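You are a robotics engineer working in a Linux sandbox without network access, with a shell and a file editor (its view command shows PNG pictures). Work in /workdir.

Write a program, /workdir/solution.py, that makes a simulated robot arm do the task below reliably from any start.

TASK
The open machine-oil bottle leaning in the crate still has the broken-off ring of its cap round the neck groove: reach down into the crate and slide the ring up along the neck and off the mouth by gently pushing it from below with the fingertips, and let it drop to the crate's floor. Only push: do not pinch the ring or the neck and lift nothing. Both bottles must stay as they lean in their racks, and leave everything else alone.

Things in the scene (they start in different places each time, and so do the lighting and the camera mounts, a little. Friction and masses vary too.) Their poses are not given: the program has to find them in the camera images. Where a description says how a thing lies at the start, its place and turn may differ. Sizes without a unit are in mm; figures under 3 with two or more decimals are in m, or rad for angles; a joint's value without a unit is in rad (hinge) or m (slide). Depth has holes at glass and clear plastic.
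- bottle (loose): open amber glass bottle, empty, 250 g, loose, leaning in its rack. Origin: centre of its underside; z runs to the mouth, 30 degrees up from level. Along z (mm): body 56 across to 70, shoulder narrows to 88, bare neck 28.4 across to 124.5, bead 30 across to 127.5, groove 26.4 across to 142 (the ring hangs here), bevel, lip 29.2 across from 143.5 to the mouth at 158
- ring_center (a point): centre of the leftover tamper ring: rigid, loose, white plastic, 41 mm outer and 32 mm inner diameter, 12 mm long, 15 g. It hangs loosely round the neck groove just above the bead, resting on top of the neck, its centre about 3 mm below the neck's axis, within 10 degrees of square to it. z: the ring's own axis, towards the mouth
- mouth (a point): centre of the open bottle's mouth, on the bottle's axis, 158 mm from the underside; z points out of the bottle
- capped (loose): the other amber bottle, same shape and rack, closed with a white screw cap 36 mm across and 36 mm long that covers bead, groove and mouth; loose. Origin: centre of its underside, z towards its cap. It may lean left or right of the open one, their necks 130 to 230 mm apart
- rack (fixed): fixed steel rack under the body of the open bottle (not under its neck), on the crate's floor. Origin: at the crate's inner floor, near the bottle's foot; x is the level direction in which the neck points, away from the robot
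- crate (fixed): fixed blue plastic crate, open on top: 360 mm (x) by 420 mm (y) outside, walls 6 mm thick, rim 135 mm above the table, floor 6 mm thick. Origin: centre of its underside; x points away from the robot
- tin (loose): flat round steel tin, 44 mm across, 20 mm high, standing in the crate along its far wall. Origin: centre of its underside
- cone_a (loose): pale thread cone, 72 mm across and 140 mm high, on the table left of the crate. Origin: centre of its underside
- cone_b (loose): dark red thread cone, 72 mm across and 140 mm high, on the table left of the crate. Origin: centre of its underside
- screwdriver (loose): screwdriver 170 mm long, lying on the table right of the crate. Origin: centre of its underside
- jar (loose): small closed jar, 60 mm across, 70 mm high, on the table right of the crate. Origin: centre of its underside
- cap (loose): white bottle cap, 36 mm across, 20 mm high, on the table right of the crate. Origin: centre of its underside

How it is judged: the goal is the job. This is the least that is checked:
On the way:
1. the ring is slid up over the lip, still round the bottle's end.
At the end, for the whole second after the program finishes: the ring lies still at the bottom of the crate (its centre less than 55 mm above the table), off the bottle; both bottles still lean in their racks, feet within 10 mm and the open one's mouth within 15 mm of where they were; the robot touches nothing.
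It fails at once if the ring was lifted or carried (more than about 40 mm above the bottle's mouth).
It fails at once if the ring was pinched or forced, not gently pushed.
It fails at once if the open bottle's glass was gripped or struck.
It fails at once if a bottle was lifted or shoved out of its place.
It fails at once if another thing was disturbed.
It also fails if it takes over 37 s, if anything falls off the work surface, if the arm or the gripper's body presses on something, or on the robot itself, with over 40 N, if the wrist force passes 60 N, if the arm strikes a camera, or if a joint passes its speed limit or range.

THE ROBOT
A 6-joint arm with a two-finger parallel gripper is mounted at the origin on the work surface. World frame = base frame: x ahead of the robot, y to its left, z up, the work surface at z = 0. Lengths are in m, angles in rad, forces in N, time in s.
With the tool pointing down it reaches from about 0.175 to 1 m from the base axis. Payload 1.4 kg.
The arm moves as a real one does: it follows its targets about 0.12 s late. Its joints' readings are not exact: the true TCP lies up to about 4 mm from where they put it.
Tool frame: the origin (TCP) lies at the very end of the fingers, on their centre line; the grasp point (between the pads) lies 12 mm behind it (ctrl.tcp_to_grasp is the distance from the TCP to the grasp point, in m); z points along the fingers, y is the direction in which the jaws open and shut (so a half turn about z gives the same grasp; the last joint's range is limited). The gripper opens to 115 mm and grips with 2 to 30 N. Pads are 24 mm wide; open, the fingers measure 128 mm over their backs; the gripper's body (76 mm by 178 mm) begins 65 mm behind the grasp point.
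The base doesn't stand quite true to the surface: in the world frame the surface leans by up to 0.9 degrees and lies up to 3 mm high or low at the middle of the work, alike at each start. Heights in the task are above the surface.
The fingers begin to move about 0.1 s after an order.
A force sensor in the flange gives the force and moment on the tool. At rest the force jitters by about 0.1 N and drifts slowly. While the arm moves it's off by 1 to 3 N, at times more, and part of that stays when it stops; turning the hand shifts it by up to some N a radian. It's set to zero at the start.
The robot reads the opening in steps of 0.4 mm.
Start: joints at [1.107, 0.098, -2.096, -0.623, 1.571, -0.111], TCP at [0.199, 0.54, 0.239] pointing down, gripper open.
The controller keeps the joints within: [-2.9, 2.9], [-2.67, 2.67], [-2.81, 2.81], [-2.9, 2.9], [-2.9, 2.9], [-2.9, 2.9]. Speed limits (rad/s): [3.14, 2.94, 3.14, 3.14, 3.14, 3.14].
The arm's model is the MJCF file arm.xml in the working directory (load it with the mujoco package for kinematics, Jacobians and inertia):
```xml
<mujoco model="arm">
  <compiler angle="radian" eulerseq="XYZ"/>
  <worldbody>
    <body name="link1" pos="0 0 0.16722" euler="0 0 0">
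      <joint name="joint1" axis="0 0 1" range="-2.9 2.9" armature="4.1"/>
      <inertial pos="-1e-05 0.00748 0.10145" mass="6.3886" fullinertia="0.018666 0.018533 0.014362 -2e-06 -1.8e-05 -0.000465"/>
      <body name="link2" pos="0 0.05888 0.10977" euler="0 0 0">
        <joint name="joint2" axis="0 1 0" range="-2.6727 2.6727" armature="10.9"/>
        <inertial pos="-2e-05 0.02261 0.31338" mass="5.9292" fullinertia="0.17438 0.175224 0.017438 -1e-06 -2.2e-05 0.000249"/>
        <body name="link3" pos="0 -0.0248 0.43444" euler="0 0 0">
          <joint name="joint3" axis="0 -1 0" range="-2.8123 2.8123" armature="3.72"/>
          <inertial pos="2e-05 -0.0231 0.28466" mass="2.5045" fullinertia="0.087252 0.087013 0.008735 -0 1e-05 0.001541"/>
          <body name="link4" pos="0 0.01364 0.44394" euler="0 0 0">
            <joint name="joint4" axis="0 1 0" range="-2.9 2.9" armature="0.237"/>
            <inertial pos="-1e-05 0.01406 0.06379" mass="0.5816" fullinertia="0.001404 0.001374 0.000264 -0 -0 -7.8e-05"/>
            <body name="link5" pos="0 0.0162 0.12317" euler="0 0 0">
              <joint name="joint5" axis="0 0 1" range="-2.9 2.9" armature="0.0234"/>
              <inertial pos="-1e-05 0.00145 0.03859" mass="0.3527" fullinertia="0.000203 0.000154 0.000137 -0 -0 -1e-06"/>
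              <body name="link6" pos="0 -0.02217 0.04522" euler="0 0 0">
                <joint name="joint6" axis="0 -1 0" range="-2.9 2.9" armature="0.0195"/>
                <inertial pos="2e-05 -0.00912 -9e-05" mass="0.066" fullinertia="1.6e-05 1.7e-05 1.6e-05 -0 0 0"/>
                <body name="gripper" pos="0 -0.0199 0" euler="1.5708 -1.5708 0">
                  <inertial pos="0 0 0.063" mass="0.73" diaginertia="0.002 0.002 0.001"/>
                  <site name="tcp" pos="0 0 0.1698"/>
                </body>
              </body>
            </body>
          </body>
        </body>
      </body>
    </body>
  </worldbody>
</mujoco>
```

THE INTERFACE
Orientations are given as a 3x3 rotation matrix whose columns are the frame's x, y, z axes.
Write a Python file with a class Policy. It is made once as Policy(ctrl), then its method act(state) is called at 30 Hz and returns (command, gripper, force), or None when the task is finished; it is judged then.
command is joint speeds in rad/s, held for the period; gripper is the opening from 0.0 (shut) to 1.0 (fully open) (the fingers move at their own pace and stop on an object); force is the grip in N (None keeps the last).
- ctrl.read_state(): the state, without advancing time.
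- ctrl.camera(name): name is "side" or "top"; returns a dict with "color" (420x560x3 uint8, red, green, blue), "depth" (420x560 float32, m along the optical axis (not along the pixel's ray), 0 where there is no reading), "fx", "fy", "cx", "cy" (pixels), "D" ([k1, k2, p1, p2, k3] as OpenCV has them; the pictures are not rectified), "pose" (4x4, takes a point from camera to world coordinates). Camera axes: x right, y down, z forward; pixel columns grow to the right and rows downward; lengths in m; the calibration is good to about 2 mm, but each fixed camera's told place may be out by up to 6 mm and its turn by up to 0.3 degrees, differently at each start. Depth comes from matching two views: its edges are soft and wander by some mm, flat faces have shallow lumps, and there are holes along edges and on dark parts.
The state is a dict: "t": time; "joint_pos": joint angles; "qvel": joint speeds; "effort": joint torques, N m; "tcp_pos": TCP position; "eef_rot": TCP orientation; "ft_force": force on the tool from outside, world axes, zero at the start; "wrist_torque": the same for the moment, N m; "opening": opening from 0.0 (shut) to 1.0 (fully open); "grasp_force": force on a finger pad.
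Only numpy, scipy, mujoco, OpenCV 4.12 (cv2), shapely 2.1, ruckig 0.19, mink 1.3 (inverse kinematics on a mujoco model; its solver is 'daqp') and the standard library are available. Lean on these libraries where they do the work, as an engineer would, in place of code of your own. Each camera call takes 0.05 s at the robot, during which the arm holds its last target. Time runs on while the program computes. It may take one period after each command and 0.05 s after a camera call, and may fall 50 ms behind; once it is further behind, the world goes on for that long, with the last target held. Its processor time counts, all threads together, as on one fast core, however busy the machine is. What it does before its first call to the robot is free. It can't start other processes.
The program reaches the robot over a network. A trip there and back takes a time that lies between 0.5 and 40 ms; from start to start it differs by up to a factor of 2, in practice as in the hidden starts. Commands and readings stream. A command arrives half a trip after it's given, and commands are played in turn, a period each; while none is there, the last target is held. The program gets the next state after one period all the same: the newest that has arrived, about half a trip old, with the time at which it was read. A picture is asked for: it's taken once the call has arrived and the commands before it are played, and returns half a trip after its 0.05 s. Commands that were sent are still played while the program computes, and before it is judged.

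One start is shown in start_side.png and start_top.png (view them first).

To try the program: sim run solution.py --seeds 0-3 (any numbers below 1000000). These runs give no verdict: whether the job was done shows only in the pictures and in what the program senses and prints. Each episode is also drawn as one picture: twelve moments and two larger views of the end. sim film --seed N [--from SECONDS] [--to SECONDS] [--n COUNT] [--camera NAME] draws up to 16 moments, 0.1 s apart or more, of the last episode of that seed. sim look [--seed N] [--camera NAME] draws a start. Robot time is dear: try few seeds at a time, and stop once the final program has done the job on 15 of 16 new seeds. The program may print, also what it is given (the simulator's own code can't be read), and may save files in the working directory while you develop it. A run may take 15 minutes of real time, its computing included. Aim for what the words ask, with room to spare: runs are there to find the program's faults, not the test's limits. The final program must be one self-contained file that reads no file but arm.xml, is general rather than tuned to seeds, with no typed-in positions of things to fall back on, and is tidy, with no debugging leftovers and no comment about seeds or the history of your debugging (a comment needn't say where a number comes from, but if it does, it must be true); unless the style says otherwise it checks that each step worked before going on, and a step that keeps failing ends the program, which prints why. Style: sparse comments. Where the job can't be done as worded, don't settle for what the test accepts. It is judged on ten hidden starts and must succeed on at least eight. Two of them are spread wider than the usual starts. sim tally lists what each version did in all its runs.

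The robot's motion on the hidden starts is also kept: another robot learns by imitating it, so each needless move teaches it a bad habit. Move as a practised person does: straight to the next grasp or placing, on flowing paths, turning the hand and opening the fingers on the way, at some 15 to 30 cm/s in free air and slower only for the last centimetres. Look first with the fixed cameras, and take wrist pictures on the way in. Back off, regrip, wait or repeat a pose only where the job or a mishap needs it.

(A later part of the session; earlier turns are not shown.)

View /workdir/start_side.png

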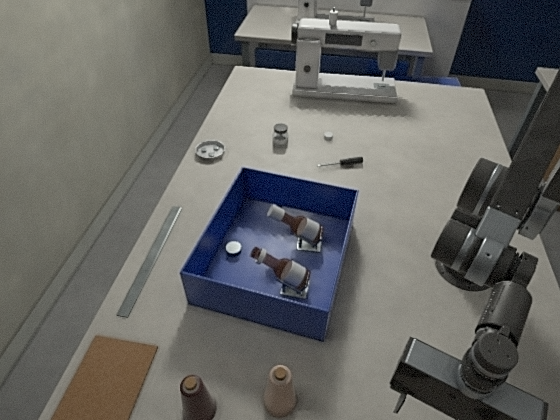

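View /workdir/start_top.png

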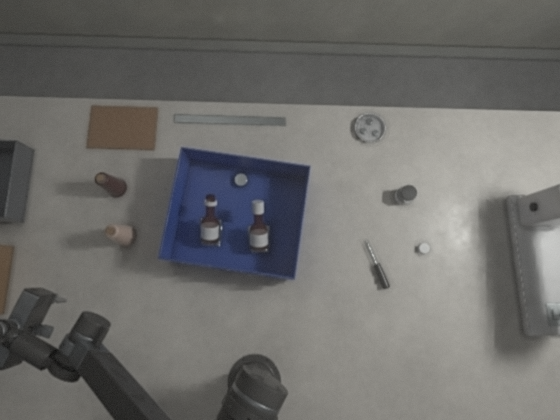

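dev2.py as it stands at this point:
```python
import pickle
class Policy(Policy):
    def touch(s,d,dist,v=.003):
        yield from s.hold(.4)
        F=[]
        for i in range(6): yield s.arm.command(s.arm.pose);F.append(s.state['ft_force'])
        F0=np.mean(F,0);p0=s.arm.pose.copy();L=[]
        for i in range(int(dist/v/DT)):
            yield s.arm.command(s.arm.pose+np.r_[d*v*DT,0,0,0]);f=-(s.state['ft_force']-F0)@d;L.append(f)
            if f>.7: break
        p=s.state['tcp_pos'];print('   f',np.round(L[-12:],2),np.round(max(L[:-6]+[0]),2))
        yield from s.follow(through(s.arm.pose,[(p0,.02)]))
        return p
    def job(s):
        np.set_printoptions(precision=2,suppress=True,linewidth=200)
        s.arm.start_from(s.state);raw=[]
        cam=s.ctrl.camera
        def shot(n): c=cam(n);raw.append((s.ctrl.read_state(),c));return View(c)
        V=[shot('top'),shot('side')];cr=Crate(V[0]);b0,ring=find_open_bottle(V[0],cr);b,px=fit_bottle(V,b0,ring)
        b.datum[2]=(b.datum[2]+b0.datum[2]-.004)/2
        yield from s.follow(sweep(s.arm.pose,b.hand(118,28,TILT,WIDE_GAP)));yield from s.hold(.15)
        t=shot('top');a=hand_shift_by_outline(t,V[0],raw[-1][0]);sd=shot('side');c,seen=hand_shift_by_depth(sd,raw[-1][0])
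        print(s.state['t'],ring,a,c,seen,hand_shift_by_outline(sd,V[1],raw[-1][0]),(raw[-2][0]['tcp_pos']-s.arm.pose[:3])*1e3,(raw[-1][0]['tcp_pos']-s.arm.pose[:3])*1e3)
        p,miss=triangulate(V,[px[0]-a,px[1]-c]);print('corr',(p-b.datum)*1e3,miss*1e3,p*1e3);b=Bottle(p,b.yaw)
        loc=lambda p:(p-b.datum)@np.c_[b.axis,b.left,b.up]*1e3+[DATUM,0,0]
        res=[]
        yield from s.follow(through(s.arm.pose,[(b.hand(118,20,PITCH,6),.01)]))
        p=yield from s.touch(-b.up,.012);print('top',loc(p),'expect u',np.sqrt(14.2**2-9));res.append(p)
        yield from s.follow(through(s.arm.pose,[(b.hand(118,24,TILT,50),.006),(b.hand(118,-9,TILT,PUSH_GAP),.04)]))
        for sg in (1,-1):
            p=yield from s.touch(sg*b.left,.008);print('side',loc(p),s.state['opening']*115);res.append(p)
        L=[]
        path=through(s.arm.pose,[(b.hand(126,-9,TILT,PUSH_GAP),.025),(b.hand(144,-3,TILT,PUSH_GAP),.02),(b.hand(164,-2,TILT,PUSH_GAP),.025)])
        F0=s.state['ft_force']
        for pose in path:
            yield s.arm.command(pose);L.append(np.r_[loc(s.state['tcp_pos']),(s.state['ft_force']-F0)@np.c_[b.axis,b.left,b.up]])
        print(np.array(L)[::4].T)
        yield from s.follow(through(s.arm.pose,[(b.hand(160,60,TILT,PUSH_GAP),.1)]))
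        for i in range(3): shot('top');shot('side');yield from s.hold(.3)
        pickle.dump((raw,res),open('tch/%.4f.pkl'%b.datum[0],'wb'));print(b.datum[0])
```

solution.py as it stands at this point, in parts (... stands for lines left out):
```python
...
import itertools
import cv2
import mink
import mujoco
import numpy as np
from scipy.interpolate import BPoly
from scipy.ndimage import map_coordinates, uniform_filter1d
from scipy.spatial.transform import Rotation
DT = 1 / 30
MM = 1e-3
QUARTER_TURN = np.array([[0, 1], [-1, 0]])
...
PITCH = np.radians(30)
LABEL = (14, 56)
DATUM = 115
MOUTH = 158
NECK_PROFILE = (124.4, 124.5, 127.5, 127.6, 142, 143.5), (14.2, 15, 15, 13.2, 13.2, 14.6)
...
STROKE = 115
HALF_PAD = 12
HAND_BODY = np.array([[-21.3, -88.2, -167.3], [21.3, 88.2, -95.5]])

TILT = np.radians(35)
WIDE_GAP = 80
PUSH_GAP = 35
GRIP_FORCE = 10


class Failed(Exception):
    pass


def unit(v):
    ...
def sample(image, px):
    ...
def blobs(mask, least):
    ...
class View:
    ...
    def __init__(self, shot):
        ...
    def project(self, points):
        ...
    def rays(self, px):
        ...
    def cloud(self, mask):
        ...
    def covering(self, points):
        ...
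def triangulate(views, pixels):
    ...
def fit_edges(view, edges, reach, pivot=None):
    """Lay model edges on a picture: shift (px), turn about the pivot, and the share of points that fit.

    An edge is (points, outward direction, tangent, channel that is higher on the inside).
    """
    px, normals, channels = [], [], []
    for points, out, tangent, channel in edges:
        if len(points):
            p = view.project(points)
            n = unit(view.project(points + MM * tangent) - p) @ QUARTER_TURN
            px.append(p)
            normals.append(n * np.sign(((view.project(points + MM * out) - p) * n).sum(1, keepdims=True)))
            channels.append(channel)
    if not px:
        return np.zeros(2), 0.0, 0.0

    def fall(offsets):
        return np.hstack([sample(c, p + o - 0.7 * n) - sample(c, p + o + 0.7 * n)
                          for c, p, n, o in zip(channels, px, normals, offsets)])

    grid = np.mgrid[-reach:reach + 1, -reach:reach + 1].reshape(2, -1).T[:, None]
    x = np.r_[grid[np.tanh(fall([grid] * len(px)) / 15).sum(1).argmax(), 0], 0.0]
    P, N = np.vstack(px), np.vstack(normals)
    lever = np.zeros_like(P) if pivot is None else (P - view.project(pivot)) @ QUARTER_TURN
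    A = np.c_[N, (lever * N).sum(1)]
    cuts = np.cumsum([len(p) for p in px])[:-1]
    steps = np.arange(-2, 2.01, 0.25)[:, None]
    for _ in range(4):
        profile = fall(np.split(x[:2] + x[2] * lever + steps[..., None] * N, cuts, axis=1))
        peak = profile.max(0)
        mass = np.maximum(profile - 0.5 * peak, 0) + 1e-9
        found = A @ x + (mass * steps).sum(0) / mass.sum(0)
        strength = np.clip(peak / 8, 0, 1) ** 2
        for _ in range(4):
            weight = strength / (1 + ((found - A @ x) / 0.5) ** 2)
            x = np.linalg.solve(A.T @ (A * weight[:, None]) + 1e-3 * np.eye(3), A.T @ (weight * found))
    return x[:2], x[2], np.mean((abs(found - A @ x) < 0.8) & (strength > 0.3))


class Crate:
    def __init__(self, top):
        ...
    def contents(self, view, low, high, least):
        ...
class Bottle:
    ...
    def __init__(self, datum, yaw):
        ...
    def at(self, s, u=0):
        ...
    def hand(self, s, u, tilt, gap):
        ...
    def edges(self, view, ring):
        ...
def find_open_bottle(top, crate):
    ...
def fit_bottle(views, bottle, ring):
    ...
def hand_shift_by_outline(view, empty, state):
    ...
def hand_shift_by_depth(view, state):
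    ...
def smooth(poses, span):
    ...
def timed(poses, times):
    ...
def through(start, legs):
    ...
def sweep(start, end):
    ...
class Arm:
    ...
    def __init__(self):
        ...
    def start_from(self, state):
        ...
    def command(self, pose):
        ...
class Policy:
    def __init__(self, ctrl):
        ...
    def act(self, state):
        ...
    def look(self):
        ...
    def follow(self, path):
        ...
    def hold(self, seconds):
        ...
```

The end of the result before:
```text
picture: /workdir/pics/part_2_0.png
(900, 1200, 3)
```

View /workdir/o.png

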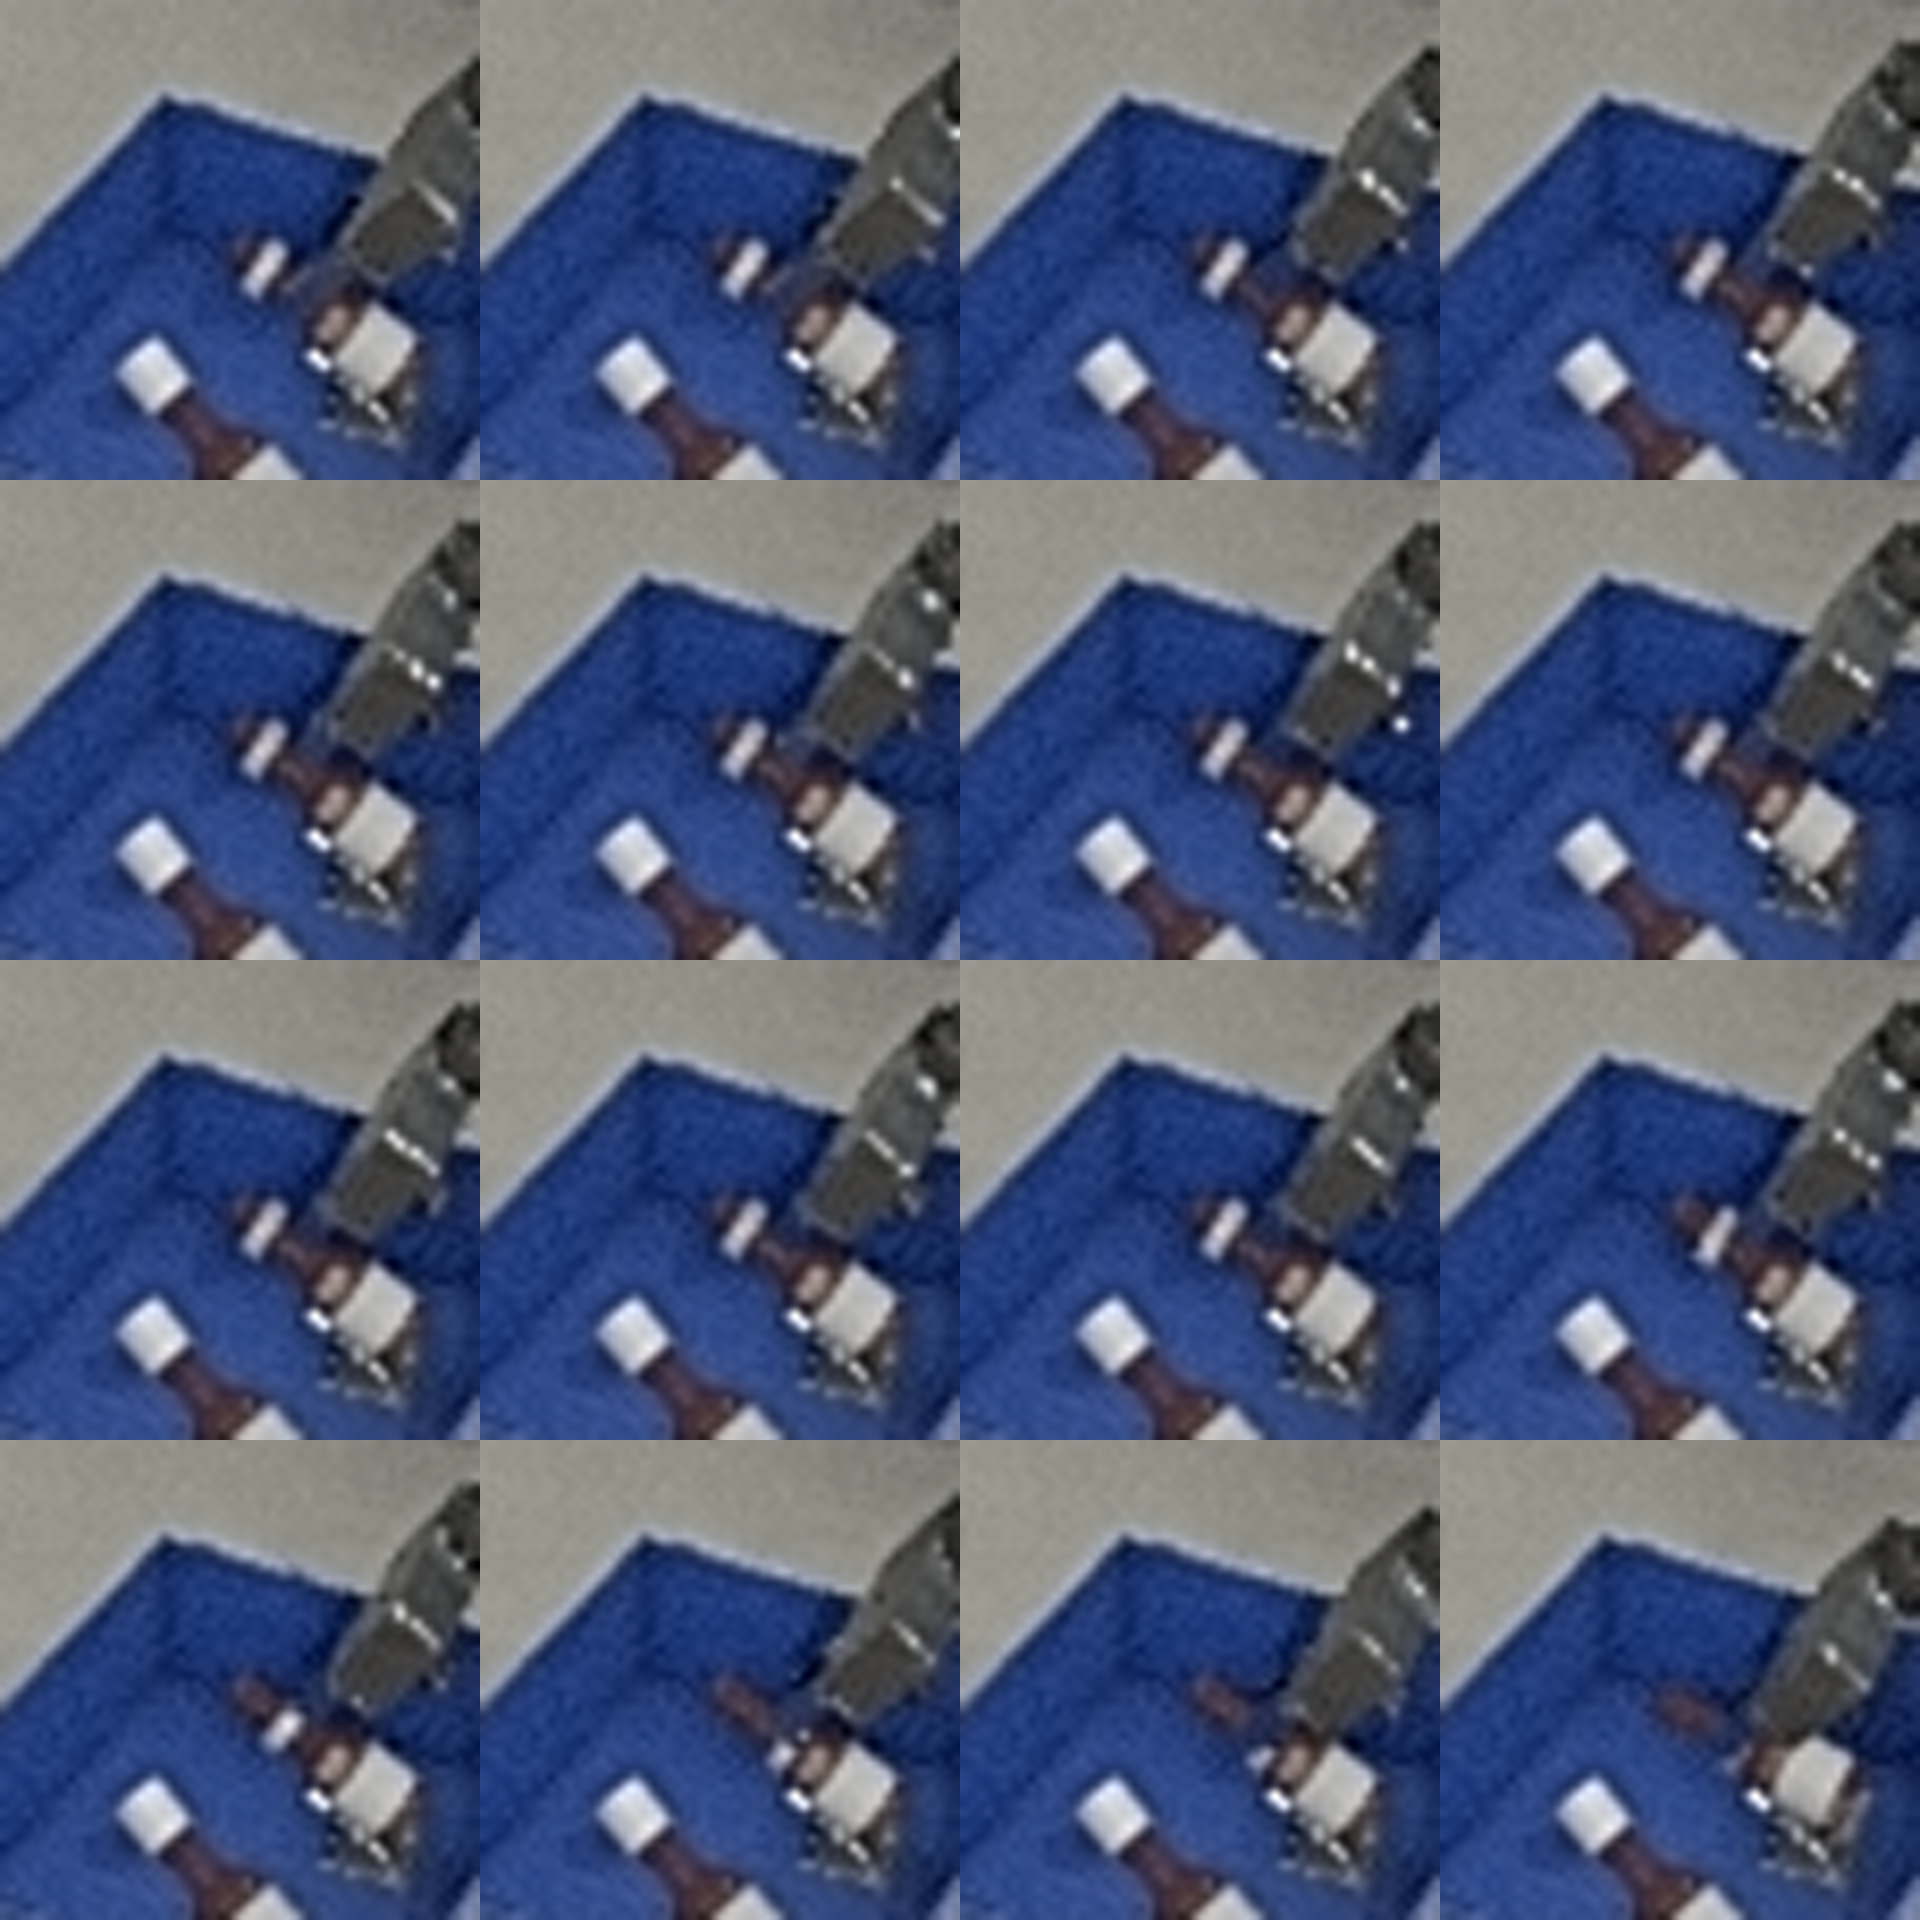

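```bash
cd /workdir; cat > t8.py <<'E'
import pickle,glob,cv2,numpy as np
src=open('solution.py').read().replace("    return x[:2], x[2], np.mean","    DBG[:]=(P + x[:2] + x[2] * lever, N, found - A @ x, cuts, strength)\n    return x[:2], x[2], np.mean");DBG=[];exec(src)
np.set_printoptions(precision=2,suppress=True,linewidth=200)
def draw(c,ctr,w=40,sc=6,extra=()):
    P,N,r,cuts,st=DBG;o=np.round(ctr).astype(int)-w
    im=cv2.resize((255*(c['color'][o[1]:o[1]+2*w,o[0]:o[0]+2*w,::-1]/255)**.7).astype('u1'),None,fx=sc,fy=sc,interpolation=cv2.INTER_CUBIC)
    for p,n,e,s in zip(P,N,r,st):
        cv2.circle(im,tuple(((p-o+.5)*sc).astype(int)),1,(0,255,0),-1)
        if s>.3:cv2.circle(im,tuple(((p+n*e-o+.5)*sc).astype(int)),1,(0,0,255),-1)
    for p in extra: cv2.circle(im,tuple(((p-o+.5)*sc).astype(int)),1,(0,255,255),-1)
    return im
if __name__=='__main__':
  T=[]
  for f in sorted(glob.glob('tch/*')):
    raw,res=pickle.load(open(f,'rb'));print(f);V=[View(c) for _,c in raw[:4]];cr=Crate(V[0]);b0,ring=find_open_bottle(V[0],cr);b,px=fit_bottle(V[:2],b0,ring)
    fit_edges(V[0],b.edges(V[0],ring),3,b.datum);print([np.median(x).round(2) for x in np.split(DBG[2],DBG[3])]);T.append(draw(raw[0][1],px[0]+[0,5],30,8))
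    st=raw[2][0];a=hand_shift_by_outline(V[2],V[0],st);print(a,[(len(x),np.median(x).round(2)) for x in np.split(DBG[2],DBG[3])])
    ex=[V[2].project(st['tcp_pos']+MM*st['eef_rot']@[12,sg*(st['opening']*57.5+3),z])+a for sg in(1,-1) for z in(0,-30,-60)]
    T.append(draw(raw[2][1],V[2].project(st['tcp_pos']-.08*st['eef_rot'][:,2]),extra=ex))
    o=np.round(V[2].project(st['tcp_pos'])).astype(int)-24;d=np.clip(128+100*np.log(raw[2][1]['color'].sum(2)/raw[0][1]['color'].sum(2))*2,0,255).astype('u1')
    im=cv2.cvtColor(cv2.resize(d[o[1]:o[1]+48,o[0]:o[0]+48],None,fx=10,fy=10,interpolation=cv2.INTER_CUBIC),cv2.COLOR_GRAY2BGR)
    for p in ex: cv2.circle(im,tuple(((p-o+.5)*10).astype(int)),2,(0,255,255),-1)
    T.append(im)
    z=V[2].depth[o[1]:o[1]+48,o[0]:o[0]+48];zz=cv2.applyColorMap(np.clip((z-1.15)/.27*255,0,255).astype('u1'),cv2.COLORMAP_JET);zz[z==0]=0;T.append(cv2.resize(zz,None,fx=10,fy=10,interpolation=0))
  cv2.imwrite('o.png',np.vstack([np.hstack(T[i:i+4]) for i in range(0,len(T),4)]))
E
python t8.py
```

View /workdir/o.png

```text
tch/0.4989.pkl
[np.float64(-0.13), np.float64(-0.3), np.float64(-0.12), np.float64(-0.38), np.float64(0.05), np.float64(0.01)]
[1.56 0.09] [(33, np.float64(0.06)), (33, np.float64(-0.1)), (45, np.float64(-0.11)), (23, np.float64(0.15)), (18, np.float64(-0.95)), (18, np.float64(-0.06))]
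tch/0.5016.pkl
[np.float64(-0.1), np.float64(-0.05), np.float64(-0.11), np.float64(-0.07), np.float64(0.06), np.float64(0.04)]
[-0.76 -1.  ] [(33, np.float64(0.13)), (33, np.float64(0.16)), (45, np.float64(0.02)), (23, np.float64(0.03)), (18, np.float64(-0.04)), (18, np.float64(-0.01))]
tch/0.5216.pkl
[np.float64(-0.05), np.float64(0.44), np.float64(-0.06), np.float64(0.34), np.float64(0.08), np.float64(0.1)]
[ 0.   -2.15] [(33, np.float64(-0.04)), (33, np.float64(-0.59)), (45, np.float64(-0.08)), (18, np.float64(0.28)), (18, np.float64(0.27)), (18, np.float64(-0.16))]
tch/0.5721.pkl
[np.float64(-0.13), np.float64(-0.2), np.float64(-0.13), np.float64(-0.14), np.float64(0.03), np.float64(-0.01)]
[0.23 0.17] [(33, np.float64(-0.13)), (10, np.float64(-0.66)), (12, np.float64(-0.2)), (38, np.float64(0.01)), (2, np.float64(-0.67)), (33, np.float64(0.02)), (18, np.float64(-0.04)), (18, np.float64(-0.06))]
```

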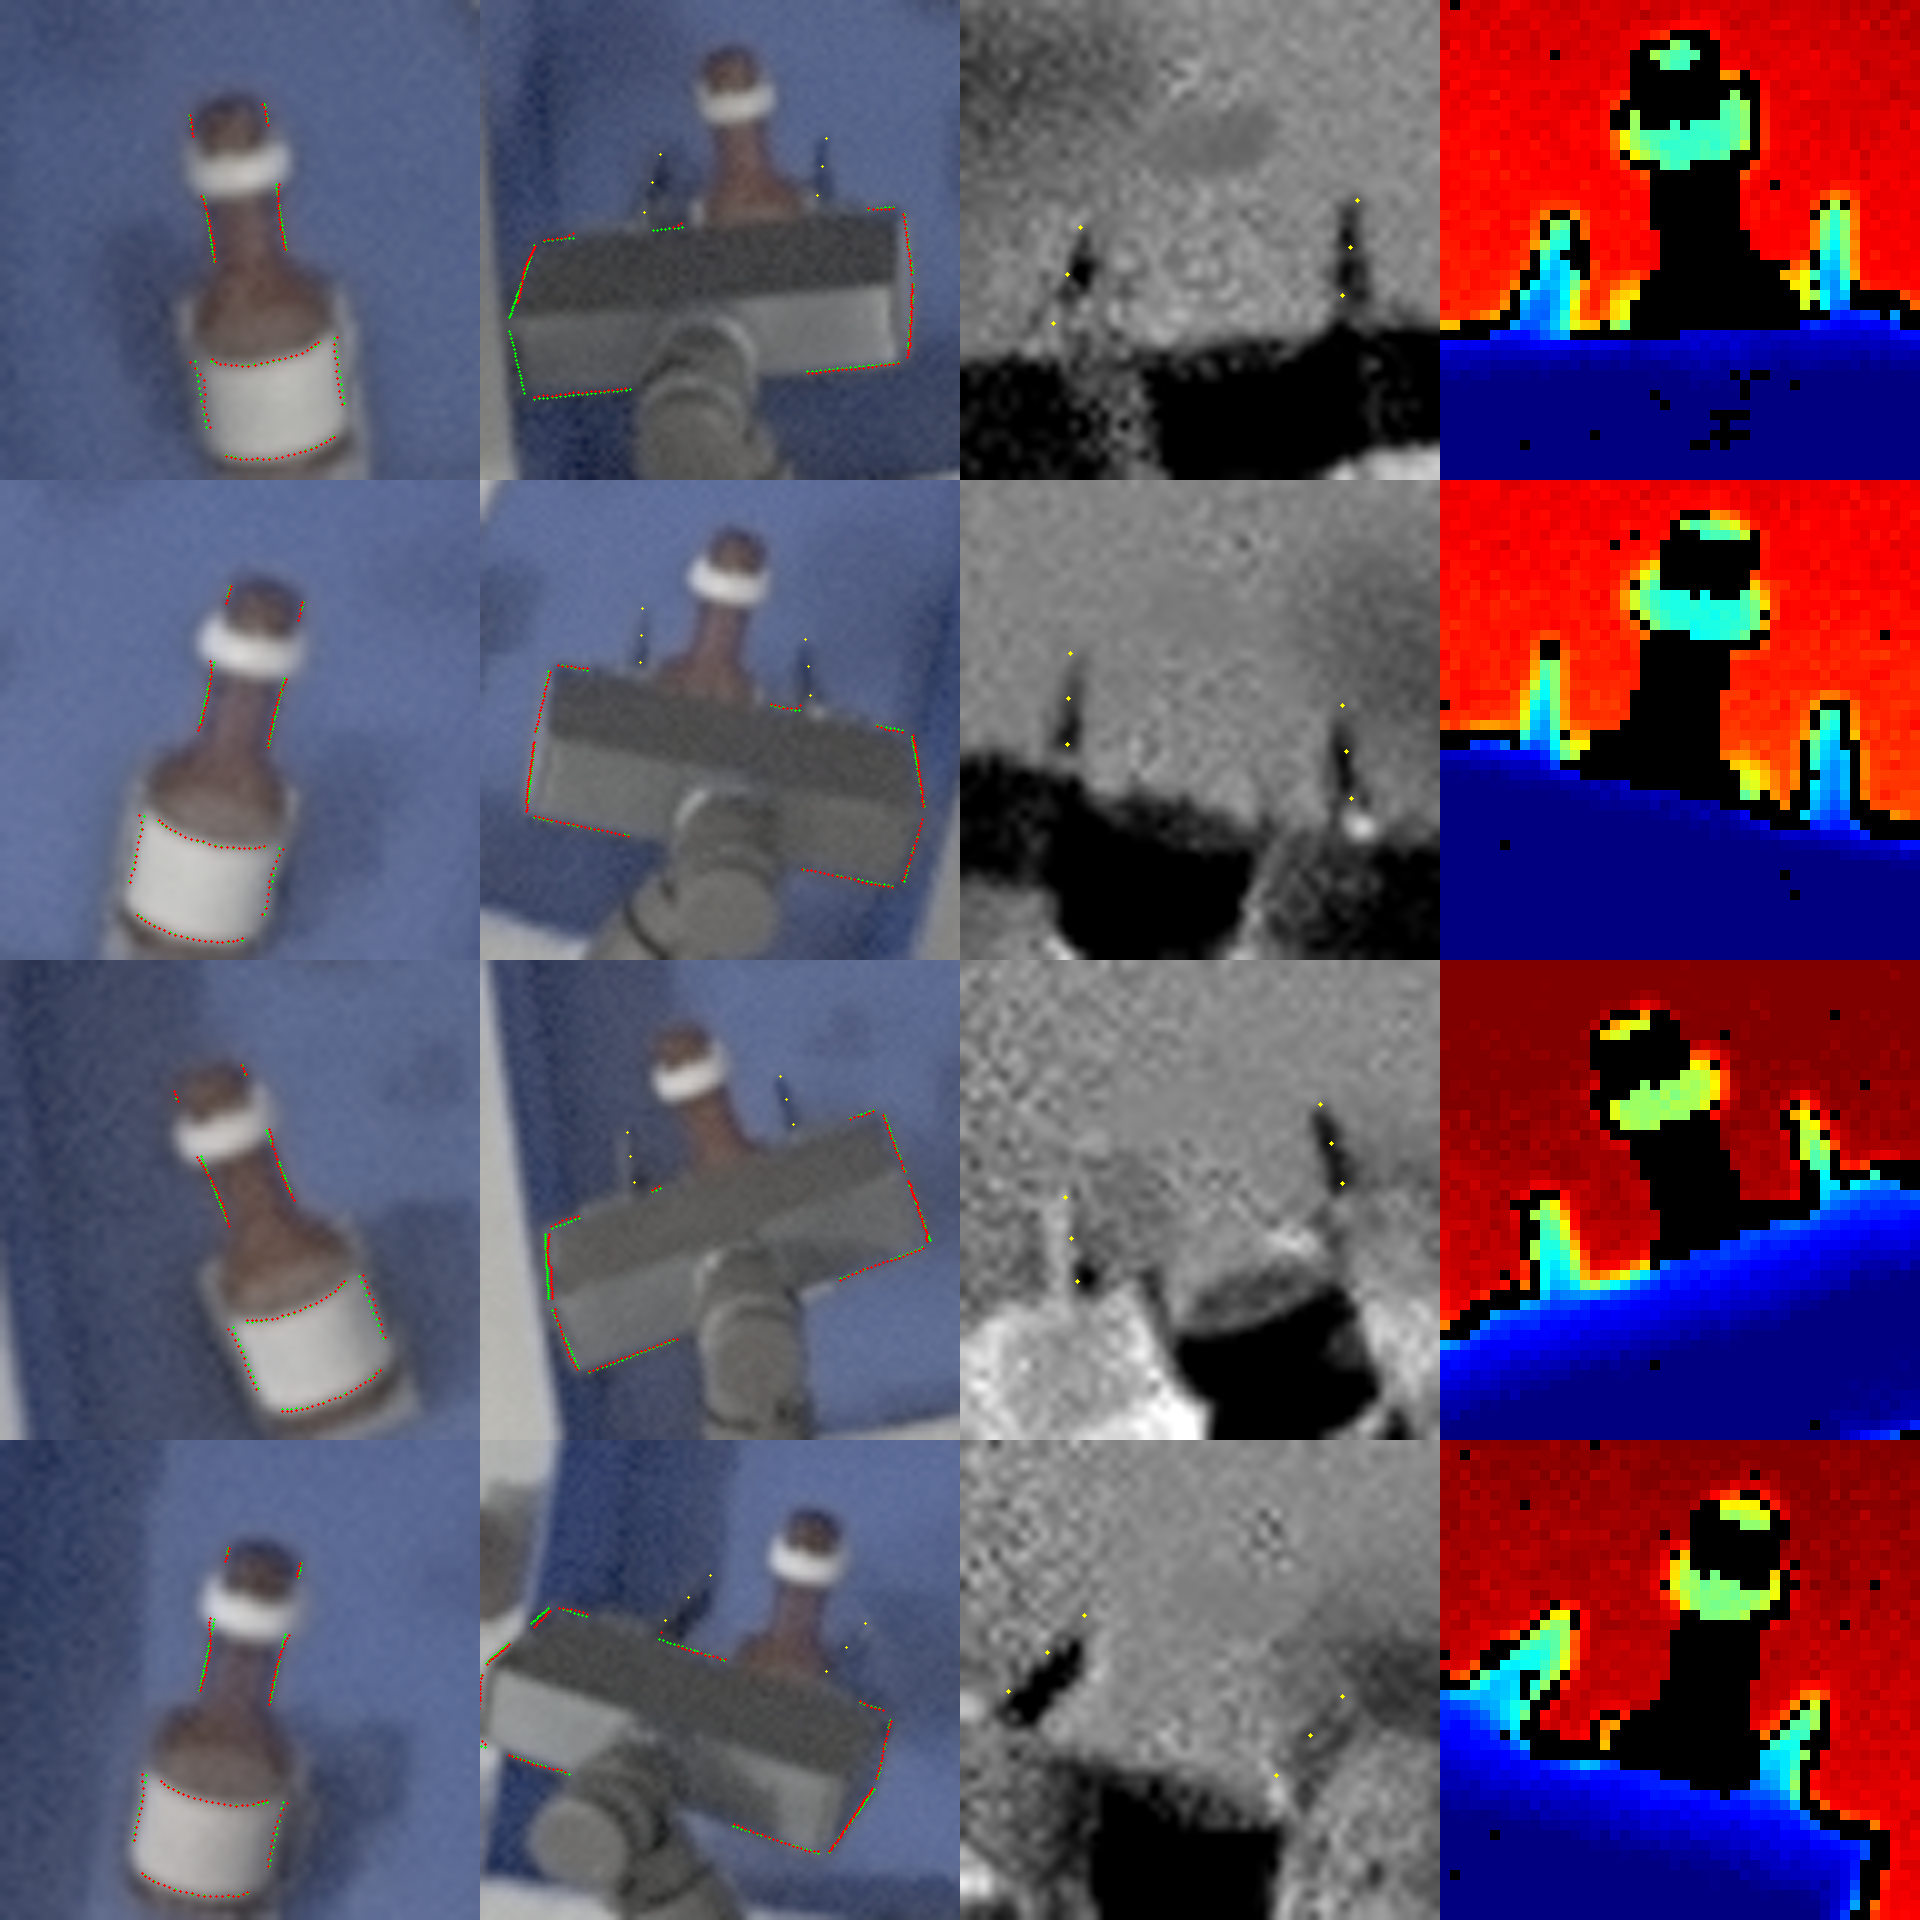

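```bash
cd /workdir; cat > t9.py <<'E'
from t8 import *
from scipy.optimize import minimize
def cover(v,polys,o,w,ss=4):
    out=[]
    for P in polys:
        m=np.zeros((w*ss,w*ss),'u1');cv2.fillConvexPoly(m,cv2.convexHull(np.round(((v.project(P)-o+.5)*ss-.5)*16).astype('i4')),255,cv2.LINE_8,4)
        out.append(cv2.resize(m,(w,w),interpolation=cv2.INTER_AREA)/255.)
    return out
def fing(v,c,c0,st,a):
    tcp,R=st['tcp_pos'],st['eef_rot'];w=48;o=np.round(v.project(tcp)+a).astype(int)-24;W=lambda p:tcp+MM*np.array(p,float)@R.T;g=st['opening']*57.5
    cut=lambda im:im[o[1]:o[1]+w,o[0]:o[0]+w].astype(float)
    lat=v.project(W([0,1,0]))-v.project(tcp);eye=(v.eye-tcp)@R/MM
    body=cover(v,[W(list(itertools.product((-30,24),(-95,95),(-170,-78))))],o-a,w)[0]
    z=cut(c['depth']);z0=cut(c0['depth']);I=cut(c['color']);I0=cv2.GaussianBlur(cut(c0['color']),(0,0),.7);D=np.arange(-4,4.01,.25);out=[]
    zf=(tcp-v.eye)@v.R[:,2];cov=np.where(z>0,np.clip((z0-z)/(z0-zf+.01),0,1),.5);E1=[];E2=[]
    for sg in(1,-1):
        box=lambda ys,xs=(-12,12),zs=(-80,0):W(list(itertools.product(xs,sg*np.array(ys),zs)))
        reg=cv2.dilate((cover(v,[box((g,g+7))],o-a,w)[0]>.1).astype('u1'),np.ones((7,7)))>0
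        reg&=cv2.dilate((body>0).astype('u1'),np.ones((3,3)))==0;reg&=cv2.erode(cut(View(c0).blue).astype('u1'),np.ones((3,3)))>0;e1=[];e2=[]
        yy,xx=np.nonzero(reg);xx=xx-xx.mean();yy=yy-yy.mean()
        for d in D:
            oo=o-a-lat*d;inner=sg*eye[1]<g
            full,front=[cv2.GaussianBlur(m,(0,0),.7) for m in cover(v,[box((g,g+7)),box((g,g+7),(12,))],oo,w)]
            A=np.c_[full[reg],np.ones(reg.sum())];e1.append(np.linalg.lstsq(A,cov[reg],rcond=None)[1].sum());e=0
            for ch in range(3):
                bg=(I0[...,ch]*(1-full))[reg];A=np.c_[front[reg],(full-front)[reg],bg,bg*xx,bg*yy,bg*xx*xx,bg*xx*yy,bg*yy*yy];y=I[...,ch][reg];e+=((A@np.linalg.lstsq(A,y,rcond=None)[0]-y)**2).sum()
            e2.append(e)
        E1.append(e1);E2.append(e2)
    return D[np.argmin(E1,1)],D[np.sum(E1,0).argmin()],D[np.argmin(E2,1)],D[np.log(E2).sum(0).argmin()]
if __name__=='__main__':
  for f in sorted(glob.glob('tch/*')):
    raw,res=pickle.load(open(f,'rb'));V=[View(c) for _,c in raw[:4]];st=raw[2][0];a=hand_shift_by_outline(V[2],V[0],st);print(f,a,*fing(V[2],raw[2][1],raw[0][1],st,a))
  for f in sorted(glob.glob('hov/*')):
    o=pickle.load(open(f,'rb'));print(f);c0=o[0][1][0]
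    for st,cs,_ in o[1:]:
      for c in cs:
        v=View(c);a=hand_shift_by_outline(v,View(c0),st);print('  ',a,*fing(v,c,c0,st,a))
E
python t9.py
```

```text
tch/0.4989.pkl [1.56 0.09] [-1.5 -0.5] -1.0 [-2.25  3.5 ] -2.25
tch/0.5016.pkl [-0.76 -1.  ] [3.   0.25] 1.75 [3.5 4. ] 3.5
tch/0.5216.pkl [ 0.   -2.15] [-1.  -1.5] -1.0 [-1.25 -3.  ] -2.25
tch/0.5721.pkl [0.23 0.17] [-1.5 -0.5] -0.75 [ 0.25 -2.  ] -2.0
hov/0.4968.pkl
   [1.73 0.07] [0.25 0.  ] 0.25 [-2.  -1.5] -1.75
   [1.73 0.15] [-1.75 -2.  ] -1.75 [-2.75 -2.25] -2.25
   [1.47 0.18] [-0.75  0.5 ] -0.25 [-1.25  3.75] -1.25
   [1.5  0.12] [-0.5 -0.5] -0.5 [-1.5  2.5] -1.5
   [ 1.41 -0.04] [0.75 0.75] 0.75 [-0.75 -2.25] -0.75
   [1.37 0.03] [ 1.   -0.25] 0.25 [-0.75 -2.25] -1.25
hov/0.5026.pkl
   [-0.92 -0.83] [2.  2.5] 2.25 [0.75 3.25] 3.0
   [-0.94 -0.85] [3.5  3.25] 3.5 [0.75 3.25] 3.25
   [-0.68 -1.01] [3.25 2.75] 3.25 [2.25 3.25] 3.0
   [-0.67 -1.05] [2. 2.] 2.0 [2.25 3.25] 3.25
   [-0.55 -0.88] [ 1.25 -0.25] 0.75 [1.   0.75] 0.75
   [-0.54 -0.88] [3.  1.5] 2.25 [0.25 1.5 ] 1.5
hov/0.5537.pkl
   [0.88 2.01] [-2.75 -3.  ] -3.0 [-3.5  -2.75] -3.5
   [0.83 2.03] [-1.75 -2.25] -2.0 [-3.25 -3.5 ] -3.25
   [0.74 2.  ] [-3.25 -3.75] -3.25 [-1.5 -3.5] -2.0
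   [0.8  1.95] [-3.75 -4.  ] -3.75 [-1.75 -3.75] -2.5
   [0.86 2.04] [-4. -4.] -4.0 [-1.75 -3.75] -2.0
   [0.91 1.98] [-3.5 -4. ] -4.0 [-2.  -3.5] -2.25
hov/0.5722.pkl
   [0.37 0.04] [ 0.75 -0.75] -0.5 [-4. -2.] -2.0
   [0.29 0.09] [ 0.   -1.25] -1.0 [ 0.5  -1.25] -1.5
   [0.29 0.16] [-0.75 -1.5 ] -1.0 [ 0.25 -0.75] -0.75
   [0.28 0.14] [ 0.25 -1.25] -0.75 [-0.25 -1.25] -0.75
   [0.18 0.25] [ 0.75 -0.25] 0.5 [ 0.75 -0.75] -0.75
   [0.21 0.14] [-1.25  0.75] -0.5 [ 0.25 -0.75] -0.75
```

```bash
cd /workdir; sed -i 's/^GRIP_FORCE = 10/GRIP_FORCE = 3/' solution.py; python - <<'E'
s=open('dev2.py').read()
s=s.replace("if f>.7: break","if f>.9: break").replace(";print('   f',np.round(L[-12:],2),np.round(max(L[:-6]+[0]),2))",";print('   f',np.round(L[-6:],2),end=' ')")
a=s.index("        yield from s.follow(through(s.arm.pose,[(b.hand(118,20");
s=s[:a]+'''        shot('top');shot('side');shot('top');s0=118 if ring>120 else 134
        yield from s.follow(through(s.arm.pose,[(b.hand(s0,-9,TILT,60),.04)]));yield from s.hold(.2);shot('top');shot('side')
        yield from s.follow([np.r_[s.arm.pose[:5],g] for g in np.linspace(60,37,15)])
        for sg in (1,-1):
            p=yield from s.touch(sg*b.left,.009,.004);print('side',loc(p),s.state['opening']*115);res.append(p)
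        yield from s.follow(through(s.arm.pose,[(b.hand(s0+1,-9,TILT,PUSH_GAP),.004)]))
        L=[]
        path=through(s.arm.pose,[(b.hand(max(126,s0+2),-9,TILT,PUSH_GAP),.025),(b.hand(144,-3,TILT,PUSH_GAP),.02),(b.hand(164,-2,TILT,PUSH_GAP),.025)])
        F0=s.state['ft_force']
        for pose in path:
            yield s.arm.command(pose);L.append(np.r_[loc(s.state['tcp_pos']),(s.state['ft_force']-F0)@np.c_[b.axis,b.left,b.up]])
        print(np.array(L)[::4].T[[0,3,4,5]])
        yield from s.follow(through(s.arm.pose,[(b.hand(164,22,TILT,PUSH_GAP),.05),(b.hand(163,19,TILT,2),.006)]))
        p=yield from s.touch(-b.up,.012,.004);print('top',loc(p),'expect u',14.6+.4);res.append(p)
        yield from s.follow(through(s.arm.pose,[(b.hand(189,21,TILT,2),.04),(b.hand(187,4,TILT,2),.04)]))
        p=yield from s.touch(-b.axis,.012,.004);print('end',loc(p),'expect s',158+12+.9);res.append(p)
        pickle.dump((raw,res),open('tch2/%.4f.pkl'%b.datum[0],'wb'));print(b.datum[0])
'''
open('dev2.py','w').write(s)
E
mkdir -p tch2; cat solution.py dev2.py > d2.py; sim run d2.py --seeds 0-4,6,7,35 | grep -v drawn
```

```text
seed 0: ran (23.57 s)
  peaks (forces smoothed over 0.04 s; joint_speed as a share of its limit): {'wrist_N': 2.89, 'joint_speed': 0.29}
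  printed:
    4.175 133.30823985806302 [-0.76 -1.  ] [0.37 1.73] [np.True_, np.True_, np.True_] [0.94 1.72] [ 0.09 -0.23  1.08] [ 0.11 -0.24  1.03]
    corr [-0.97 -1.83  3.81] 1.0441316892062922 [ 501.61 -221.94  108.95]
       f [0.41 0.38 0.31 0.37 0.26 1.03] side [106.2    5.42  -9.91] 36.991833188531714
       f [-0.03 -0.12 -0.27  0.19  0.66  1.02] side [106.16  -3.15  -9.97] 36.991833188531714
    [[106.62 106.77 107.81 110.98 114.5  116.95 119.16 121.43 124.17 126.89 129.5  132.22 135.4  138.78 142.08 145.4  148.73 151.55]
     [  0.29   0.05  -0.14  -0.14  -0.45  -0.13  -1.28  -1.74  -1.01  -1.49  -1.77  -1.91  -2.07  -2.05  -1.4   -1.74  -1.86  -1.67]
     [  0.13   0.2    0.25   0.96   1.5    1.5    1.12   1.47   1.66   2.36   1.91   2.14   2.41   1.58   1.83   1.9    2.52   2.34]
     [  0.18  -0.    -0.36   0.06   0.06  -0.54  -0.73  -0.66  -1.6   -1.71  -1.74  -1.64  -1.29  -1.85  -1.36  -1.06  -1.34  -1.21]]
       f [0.63 0.58 0.45 0.73 0.82 0.95] top [151.16  -0.03   9.01] expect u 15.0
       f [-0.15 -0.1   0.23  0.6   0.63  0.99] end [175.02   0.16   3.54] expect s 170.9
    0.5016069230698434
seed 1: ran (23.07 s)
  peaks (forces smoothed over 0.04 s; joint_speed as a share of its limit): {'wrist_N': 2.28, 'joint_speed': 0.28}
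  printed:
    3.8417 137.5099855063183 [-3.29  2.21] [0.42 0.61] [np.True_, np.True_, np.True_] [0.87 0.96] [ 0.11 -0.37  1.06] [ 0.14 -0.38  1.03]
    corr [  5.35 -11.15   3.19] 1.644265356467928 [ 533.06 -112.25  108.2 ]
       f [0.38 0.26 0.34 0.36 0.7  1.76] side [106.16   5.53  -9.92] 36.991833188531714
       f [-0.26 -0.11 -0.13 -0.03  0.6   0.99] side [106.17  -3.03  -9.98] 36.991833188531714
    [[106.69 106.86 107.77 110.95 114.46 117.01 119.44 122.   124.53 127.04 129.58 132.27 135.45 138.84 142.12 145.42 148.74 151.53]
     [ -0.08  -0.35  -0.23  -0.26  -0.26  -0.4   -0.71  -0.36  -0.66  -0.43  -0.53  -0.23  -0.2   -0.66  -0.37  -0.38  -0.33  -0.68]
     [ -0.15   0.16  -0.21   0.25   0.48  -0.13   0.4    0.73   0.17   0.44  -0.35   0.74   0.64  -0.04   0.46   0.09  -0.08   0.61]
     [  0.02  -0.05   0.16  -0.46   0.3   -0.11   0.48   0.44   0.98  -0.12   0.52   0.49   0.02   0.14   0.38   0.16  -0.44  -0.16]]
       f [0.14 0.31 0.25 0.42 0.51 1.08] top [151.2   -0.07  15.45] expect u 15.0
       f [-0.19  0.03  0.26  0.27  0.63  1.05] end [168.53  -0.04   3.11] expect s 170.9
    0.5330570166496104
seed 2: ran (24.03 s)
  peaks (forces smoothed over 0.04 s; joint_speed as a share of its limit): {'wrist_N': 2.35, 'joint_speed': 0.28}
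  printed:
    4.1417 135.8049386874153 [-0.33 -2.  ] [-2.51  2.6 ] [np.True_, np.True_, np.True_] [-3.34  2.48] [ 0.11 -0.21  1.08] [ 0.13 -0.22  1.01]
    corr [-7.82  0.68  8.55] 2.1692733447184 [ 508.85 -203.16  111.96]
       f [0.34 0.25 0.31 0.58 0.57 1.31] side [106.26   3.85  -9.86] 36.991833188531714
       f [-0.23 -0.14 -0.02  0.1   0.58  0.93] side [106.11  -4.77  -9.99] 36.991833188531714
    [[107.03 107.12 107.97 111.05 114.54 117.06 119.46 122.01 124.54 127.05 129.59 132.27 135.45 138.86 142.14 145.43 148.75 151.57]
     [  0.23   0.01   0.46   0.26   0.2    0.2    0.    -0.45   0.31  -0.36  -0.12  -0.22  -0.48   0.13  -0.43   0.22   0.05   0.29]
     [ -0.07   0.07   0.2    0.4    0.19   0.48  -0.22  -0.21   0.23   0.71   0.23   0.46   1.13   0.1    0.61   0.44   0.17   0.53]
     [  0.02   0.26   0.34  -0.26  -0.15  -0.31  -0.15  -0.38  -0.16   0.73  -0.19   0.13   0.26   0.09   0.27  -0.09  -0.17  -0.35]]
       f [0.56 0.79 0.87 0.86 0.77 1.15] top [151.58  -0.05  11.64] expect u 15.0
       f [0.73 0.73 0.58 0.85 0.84 1.04] end [169.2   -0.01   3.06] expect s 170.9
    0.5088508081193143
seed 3: ran (22.04 s, 0.06 s of it while the program computed)
  peaks (forces smoothed over 0.04 s; joint_speed as a share of its limit): {'wrist_N': 2.28, 'joint_speed': 0.24}
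  printed:
    4.3083 95.15091837352097 [1.25 0.24] [ 0.75 -1.06] [np.True_, np.True_, np.True_] [ 0.79 -0.4 ] [ 0.1  -0.17  1.03] [ 0.12 -0.18  1.  ]
    corr [1.37 3.82 2.3 ] 0.07414256033644193 [ 587.99 -223.99  106.94]
       f [0.47 0.33 0.28 0.23 0.86 1.  ] side [122.18   4.35  -9.92] 36.991833188531714
       f [-0.02 -0.04  0.18  0.28  0.44  1.11] side [122.35  -2.94  -9.78] 36.991833188531714
    [[122.61 122.74 123.43 125.79 128.37 130.5  132.89 136.05 139.37 142.62 145.96 149.28 151.82]
     [  0.07   0.35   0.12   0.13   0.55   0.29   0.52   0.32   0.28   0.53   0.46   0.23   0.28]
     [  0.06   0.24   0.24   0.04   0.41   0.27   0.48  -0.2    0.54   0.55   0.24  -0.43   0.19]
     [ -0.28  -0.37  -0.12   0.3   -0.2   -0.27  -0.46  -0.21  -0.3   -0.17  -0.35   0.22   0.01]]
       f [0.03 0.03 0.21 0.61 0.69 0.98] top [151.45  -0.24  17.28] expect u 15.0
       f [0.16 0.2  0.12 0.21 0.74 1.18] end [168.99  -0.03   3.15] expect s 170.9
    0.5879927025194933
seed 4: ran (22.7 s, 0.12 s of it while the program computed)
  peaks (forces smoothed over 0.04 s; joint_speed as a share of its limit): {'wrist_N': 2.37, 'joint_speed': 0.27}
  printed:
    3.5083 96.32648797759073 [0.83 2.16] [0.06 1.43] [np.True_, np.True_, np.True_] [0.28 1.16] [ 0.22 -0.32  1.11] [ 0.21 -0.31  0.87]
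    corr [ 2.62  2.47 11.81] 1.7073536829400886 [556.36  20.01 109.3 ]
       f [0.42 0.36 0.25 0.19 0.64 0.96] side [122.2    2.5   -9.94] 36.991833188531714
       f [0.08 0.24 0.53 0.45 0.45 0.95] side [122.31  -5.25  -9.87] 36.991833188531714
    [[123.1  123.05 123.64 125.86 128.38 130.52 132.9  136.05 139.38 142.64 145.97 149.28 151.83]
     [ -0.18  -0.14  -0.07  -0.51  -0.02   0.04   0.3   -0.09  -0.37   0.25  -0.03  -0.03   0.03]
     [  0.24   0.16   0.24   0.26   0.76   0.13   0.05   0.41   0.84   0.17  -0.07   0.71  -0.02]
     [ -0.34  -0.17  -0.15  -0.69  -0.74  -0.4   -0.53  -0.41  -0.6   -0.23  -0.55  -0.14  -0.44]]
       f [0.31 0.31 0.36 0.66 0.81 0.96] top [151.22   0.03  13.33] expect u 15.0
       f [0.39 0.33 0.37 0.35 0.62 1.13] end [168.13   0.01   3.11] expect s 170.9
    0.5563611424793679
seed 6: ran (23.89 s, 0.05 s of it while the program computed)
  peaks (forces smoothed over 0.04 s; joint_speed as a share of its limit): {'wrist_N': 1.85, 'joint_speed': 0.26}
  printed:
    3.4917 136.22206943354223 [1.16 1.51] [0.98 1.27] [np.True_, np.True_, np.True_] [ 0.56 -0.15] [ 0.24 -0.26  1.08] [ 0.25 -0.26  1.01]
    corr [2.74 3.16 8.91] 0.6880273854383827 [580.43  68.32 109.44]
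       f [0.13 0.11 0.01 0.03 0.37 0.93] side [106.21   2.95  -9.91] 36.991833188531714
       f [-0.23 -0.24  0.43  0.62  0.68  0.91] side [106.18  -5.45  -9.92] 36.991833188531714
    [[107.06 107.11 107.9  110.94 114.45 117.02 119.46 122.01 124.54 127.05 129.59 132.27 135.45 138.85 142.12 145.43 148.75 151.55]
     [  0.16   0.08  -0.23   0.47   0.54   0.42   0.39  -0.38  -0.09   0.37   0.17   0.83  -0.59  -0.33  -0.14   0.32  -0.11   0.04]
     [ -0.32  -0.13  -0.15   0.27  -0.42  -0.03  -0.17  -0.03   0.09  -0.2    0.07  -0.44  -0.18   0.22   0.07   0.38  -0.05  -0.07]
     [ -0.03  -0.25   0.04  -0.24  -0.8   -0.27  -0.55   0.    -0.52  -0.51  -0.32  -0.46  -0.2   -0.54  -0.56  -0.75  -0.91  -0.66]]
       f [0.17 0.14 0.56 0.7  0.65 1.07] top [151.36   0.03  13.03] expect u 15.0
       f [0.29 0.3  0.39 0.31 0.5  1.14] end [166.44   0.     3.07] expect s 170.9
    0.5804326601986134
seed 7: ran (23.4 s, 0.06 s of it while the program computed)
  peaks (forces smoothed over 0.04 s; joint_speed as a share of its limit): {'wrist_N': 2.3, 'joint_speed': 0.25}
  printed:
    3.6667 135.7541269686556 [1.02 1.  ] [-0.98  0.75] [np.True_, np.True_, np.True_] [-0.76  0.26] [ 0.21 -0.17  1.07] [ 0.21 -0.17  0.99]
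    corr [-1.11  2.92  7.82] 2.4160179937148047 [612.96  35.23 108.52]
       f [0.16 0.16 0.14 0.23 0.54 1.18] side [106.35   3.24  -9.78] 36.991833188531714
       f [ 0.35  0.43  0.17 -0.13  0.23  1.13] side [106.18  -5.36  -9.94] 36.991833188531714
    [[106.96 107.08 107.99 111.08 114.52 117.03 119.44 122.02 124.54 127.06 129.59 132.27 135.46 138.86 142.13 145.43 148.75 151.56]
     [  0.09   0.05  -0.28  -0.22  -0.43  -0.13  -0.42  -0.13  -0.02  -0.85  -0.48  -0.39  -0.68  -0.09  -0.39  -0.27  -0.74  -0.08]
     [ -0.17  -0.1   -0.39  -0.22  -0.58   0.1   -0.37  -0.18   0.03  -0.22  -0.02   0.34   0.74   0.18  -0.19  -0.29  -0.52  -0.61]
     [  0.11  -0.11  -0.04   0.01  -0.26  -0.13  -0.41  -0.36  -0.38   0.03  -0.69  -0.04   0.06  -0.01   0.69  -0.4    0.1   -0.03]]
       f [0.06 0.19 0.07 0.62 0.77 0.92] top [151.25  -0.05  13.36] expect u 15.0
       f [0.3  0.28 0.19 0.29 0.29 1.05] end [168.19   0.12   3.1 ] expect s 170.9
    0.6129617039797595
seed 35: ran (22.95 s)
  peaks (forces smoothed over 0.04 s; joint_speed as a share of its limit): {'wrist_N': 2.19, 'joint_speed': 0.23}
  printed:
    3.6083 134.86353777562047 [0.28 0.78] [1.57 1.76] [np.True_, np.True_, np.True_] [1.39 1.93] [ 0.21 -0.22  1.04] [ 0.22 -0.22  0.99]
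    corr [2.74 0.54 4.54] 1.6227476647762933 [618.23  41.2  106.57]
       f [0.27 0.31 0.28 0.17 0.89 1.54] side [106.23   3.38  -9.88] 36.991833188531714
       f [-0.17  0.11 -0.08  0.07  0.67  1.16] side [106.31  -5.17  -9.88] 36.991833188531714
    [[106.61 106.76 107.84 111.03 114.52 117.05 119.46 122.02 124.55 127.05 129.59 132.28 135.45 138.84 142.14 145.43 148.75 151.53]
     [  0.12   0.05  -0.47  -0.98  -0.3   -0.04  -0.21  -0.03  -0.4    0.07   0.25   0.01  -0.11  -0.64  -0.36  -0.75  -0.05   0.06]
     [  0.06  -0.31   0.25  -0.38   0.17   0.     0.28   0.31   0.57  -0.28  -0.15   0.07  -0.03  -0.07   0.35   0.52  -0.5    0.4 ]
     [ -0.05  -0.28  -0.16  -0.75  -0.86  -0.89  -0.47  -0.39  -0.17  -0.53  -0.03   0.39  -0.38  -0.58  -0.36  -0.23  -0.43  -0.34]]
       f [0.2  0.12 0.29 0.67 0.81 0.93] top [151.28  -0.05  15.11] expect u 15.0
       f [0.01 0.39 0.24 0.16 0.42 0.95] end [168.38  -0.03   3.11] expect s 170.9
    0.6182342430515725
8 run
```

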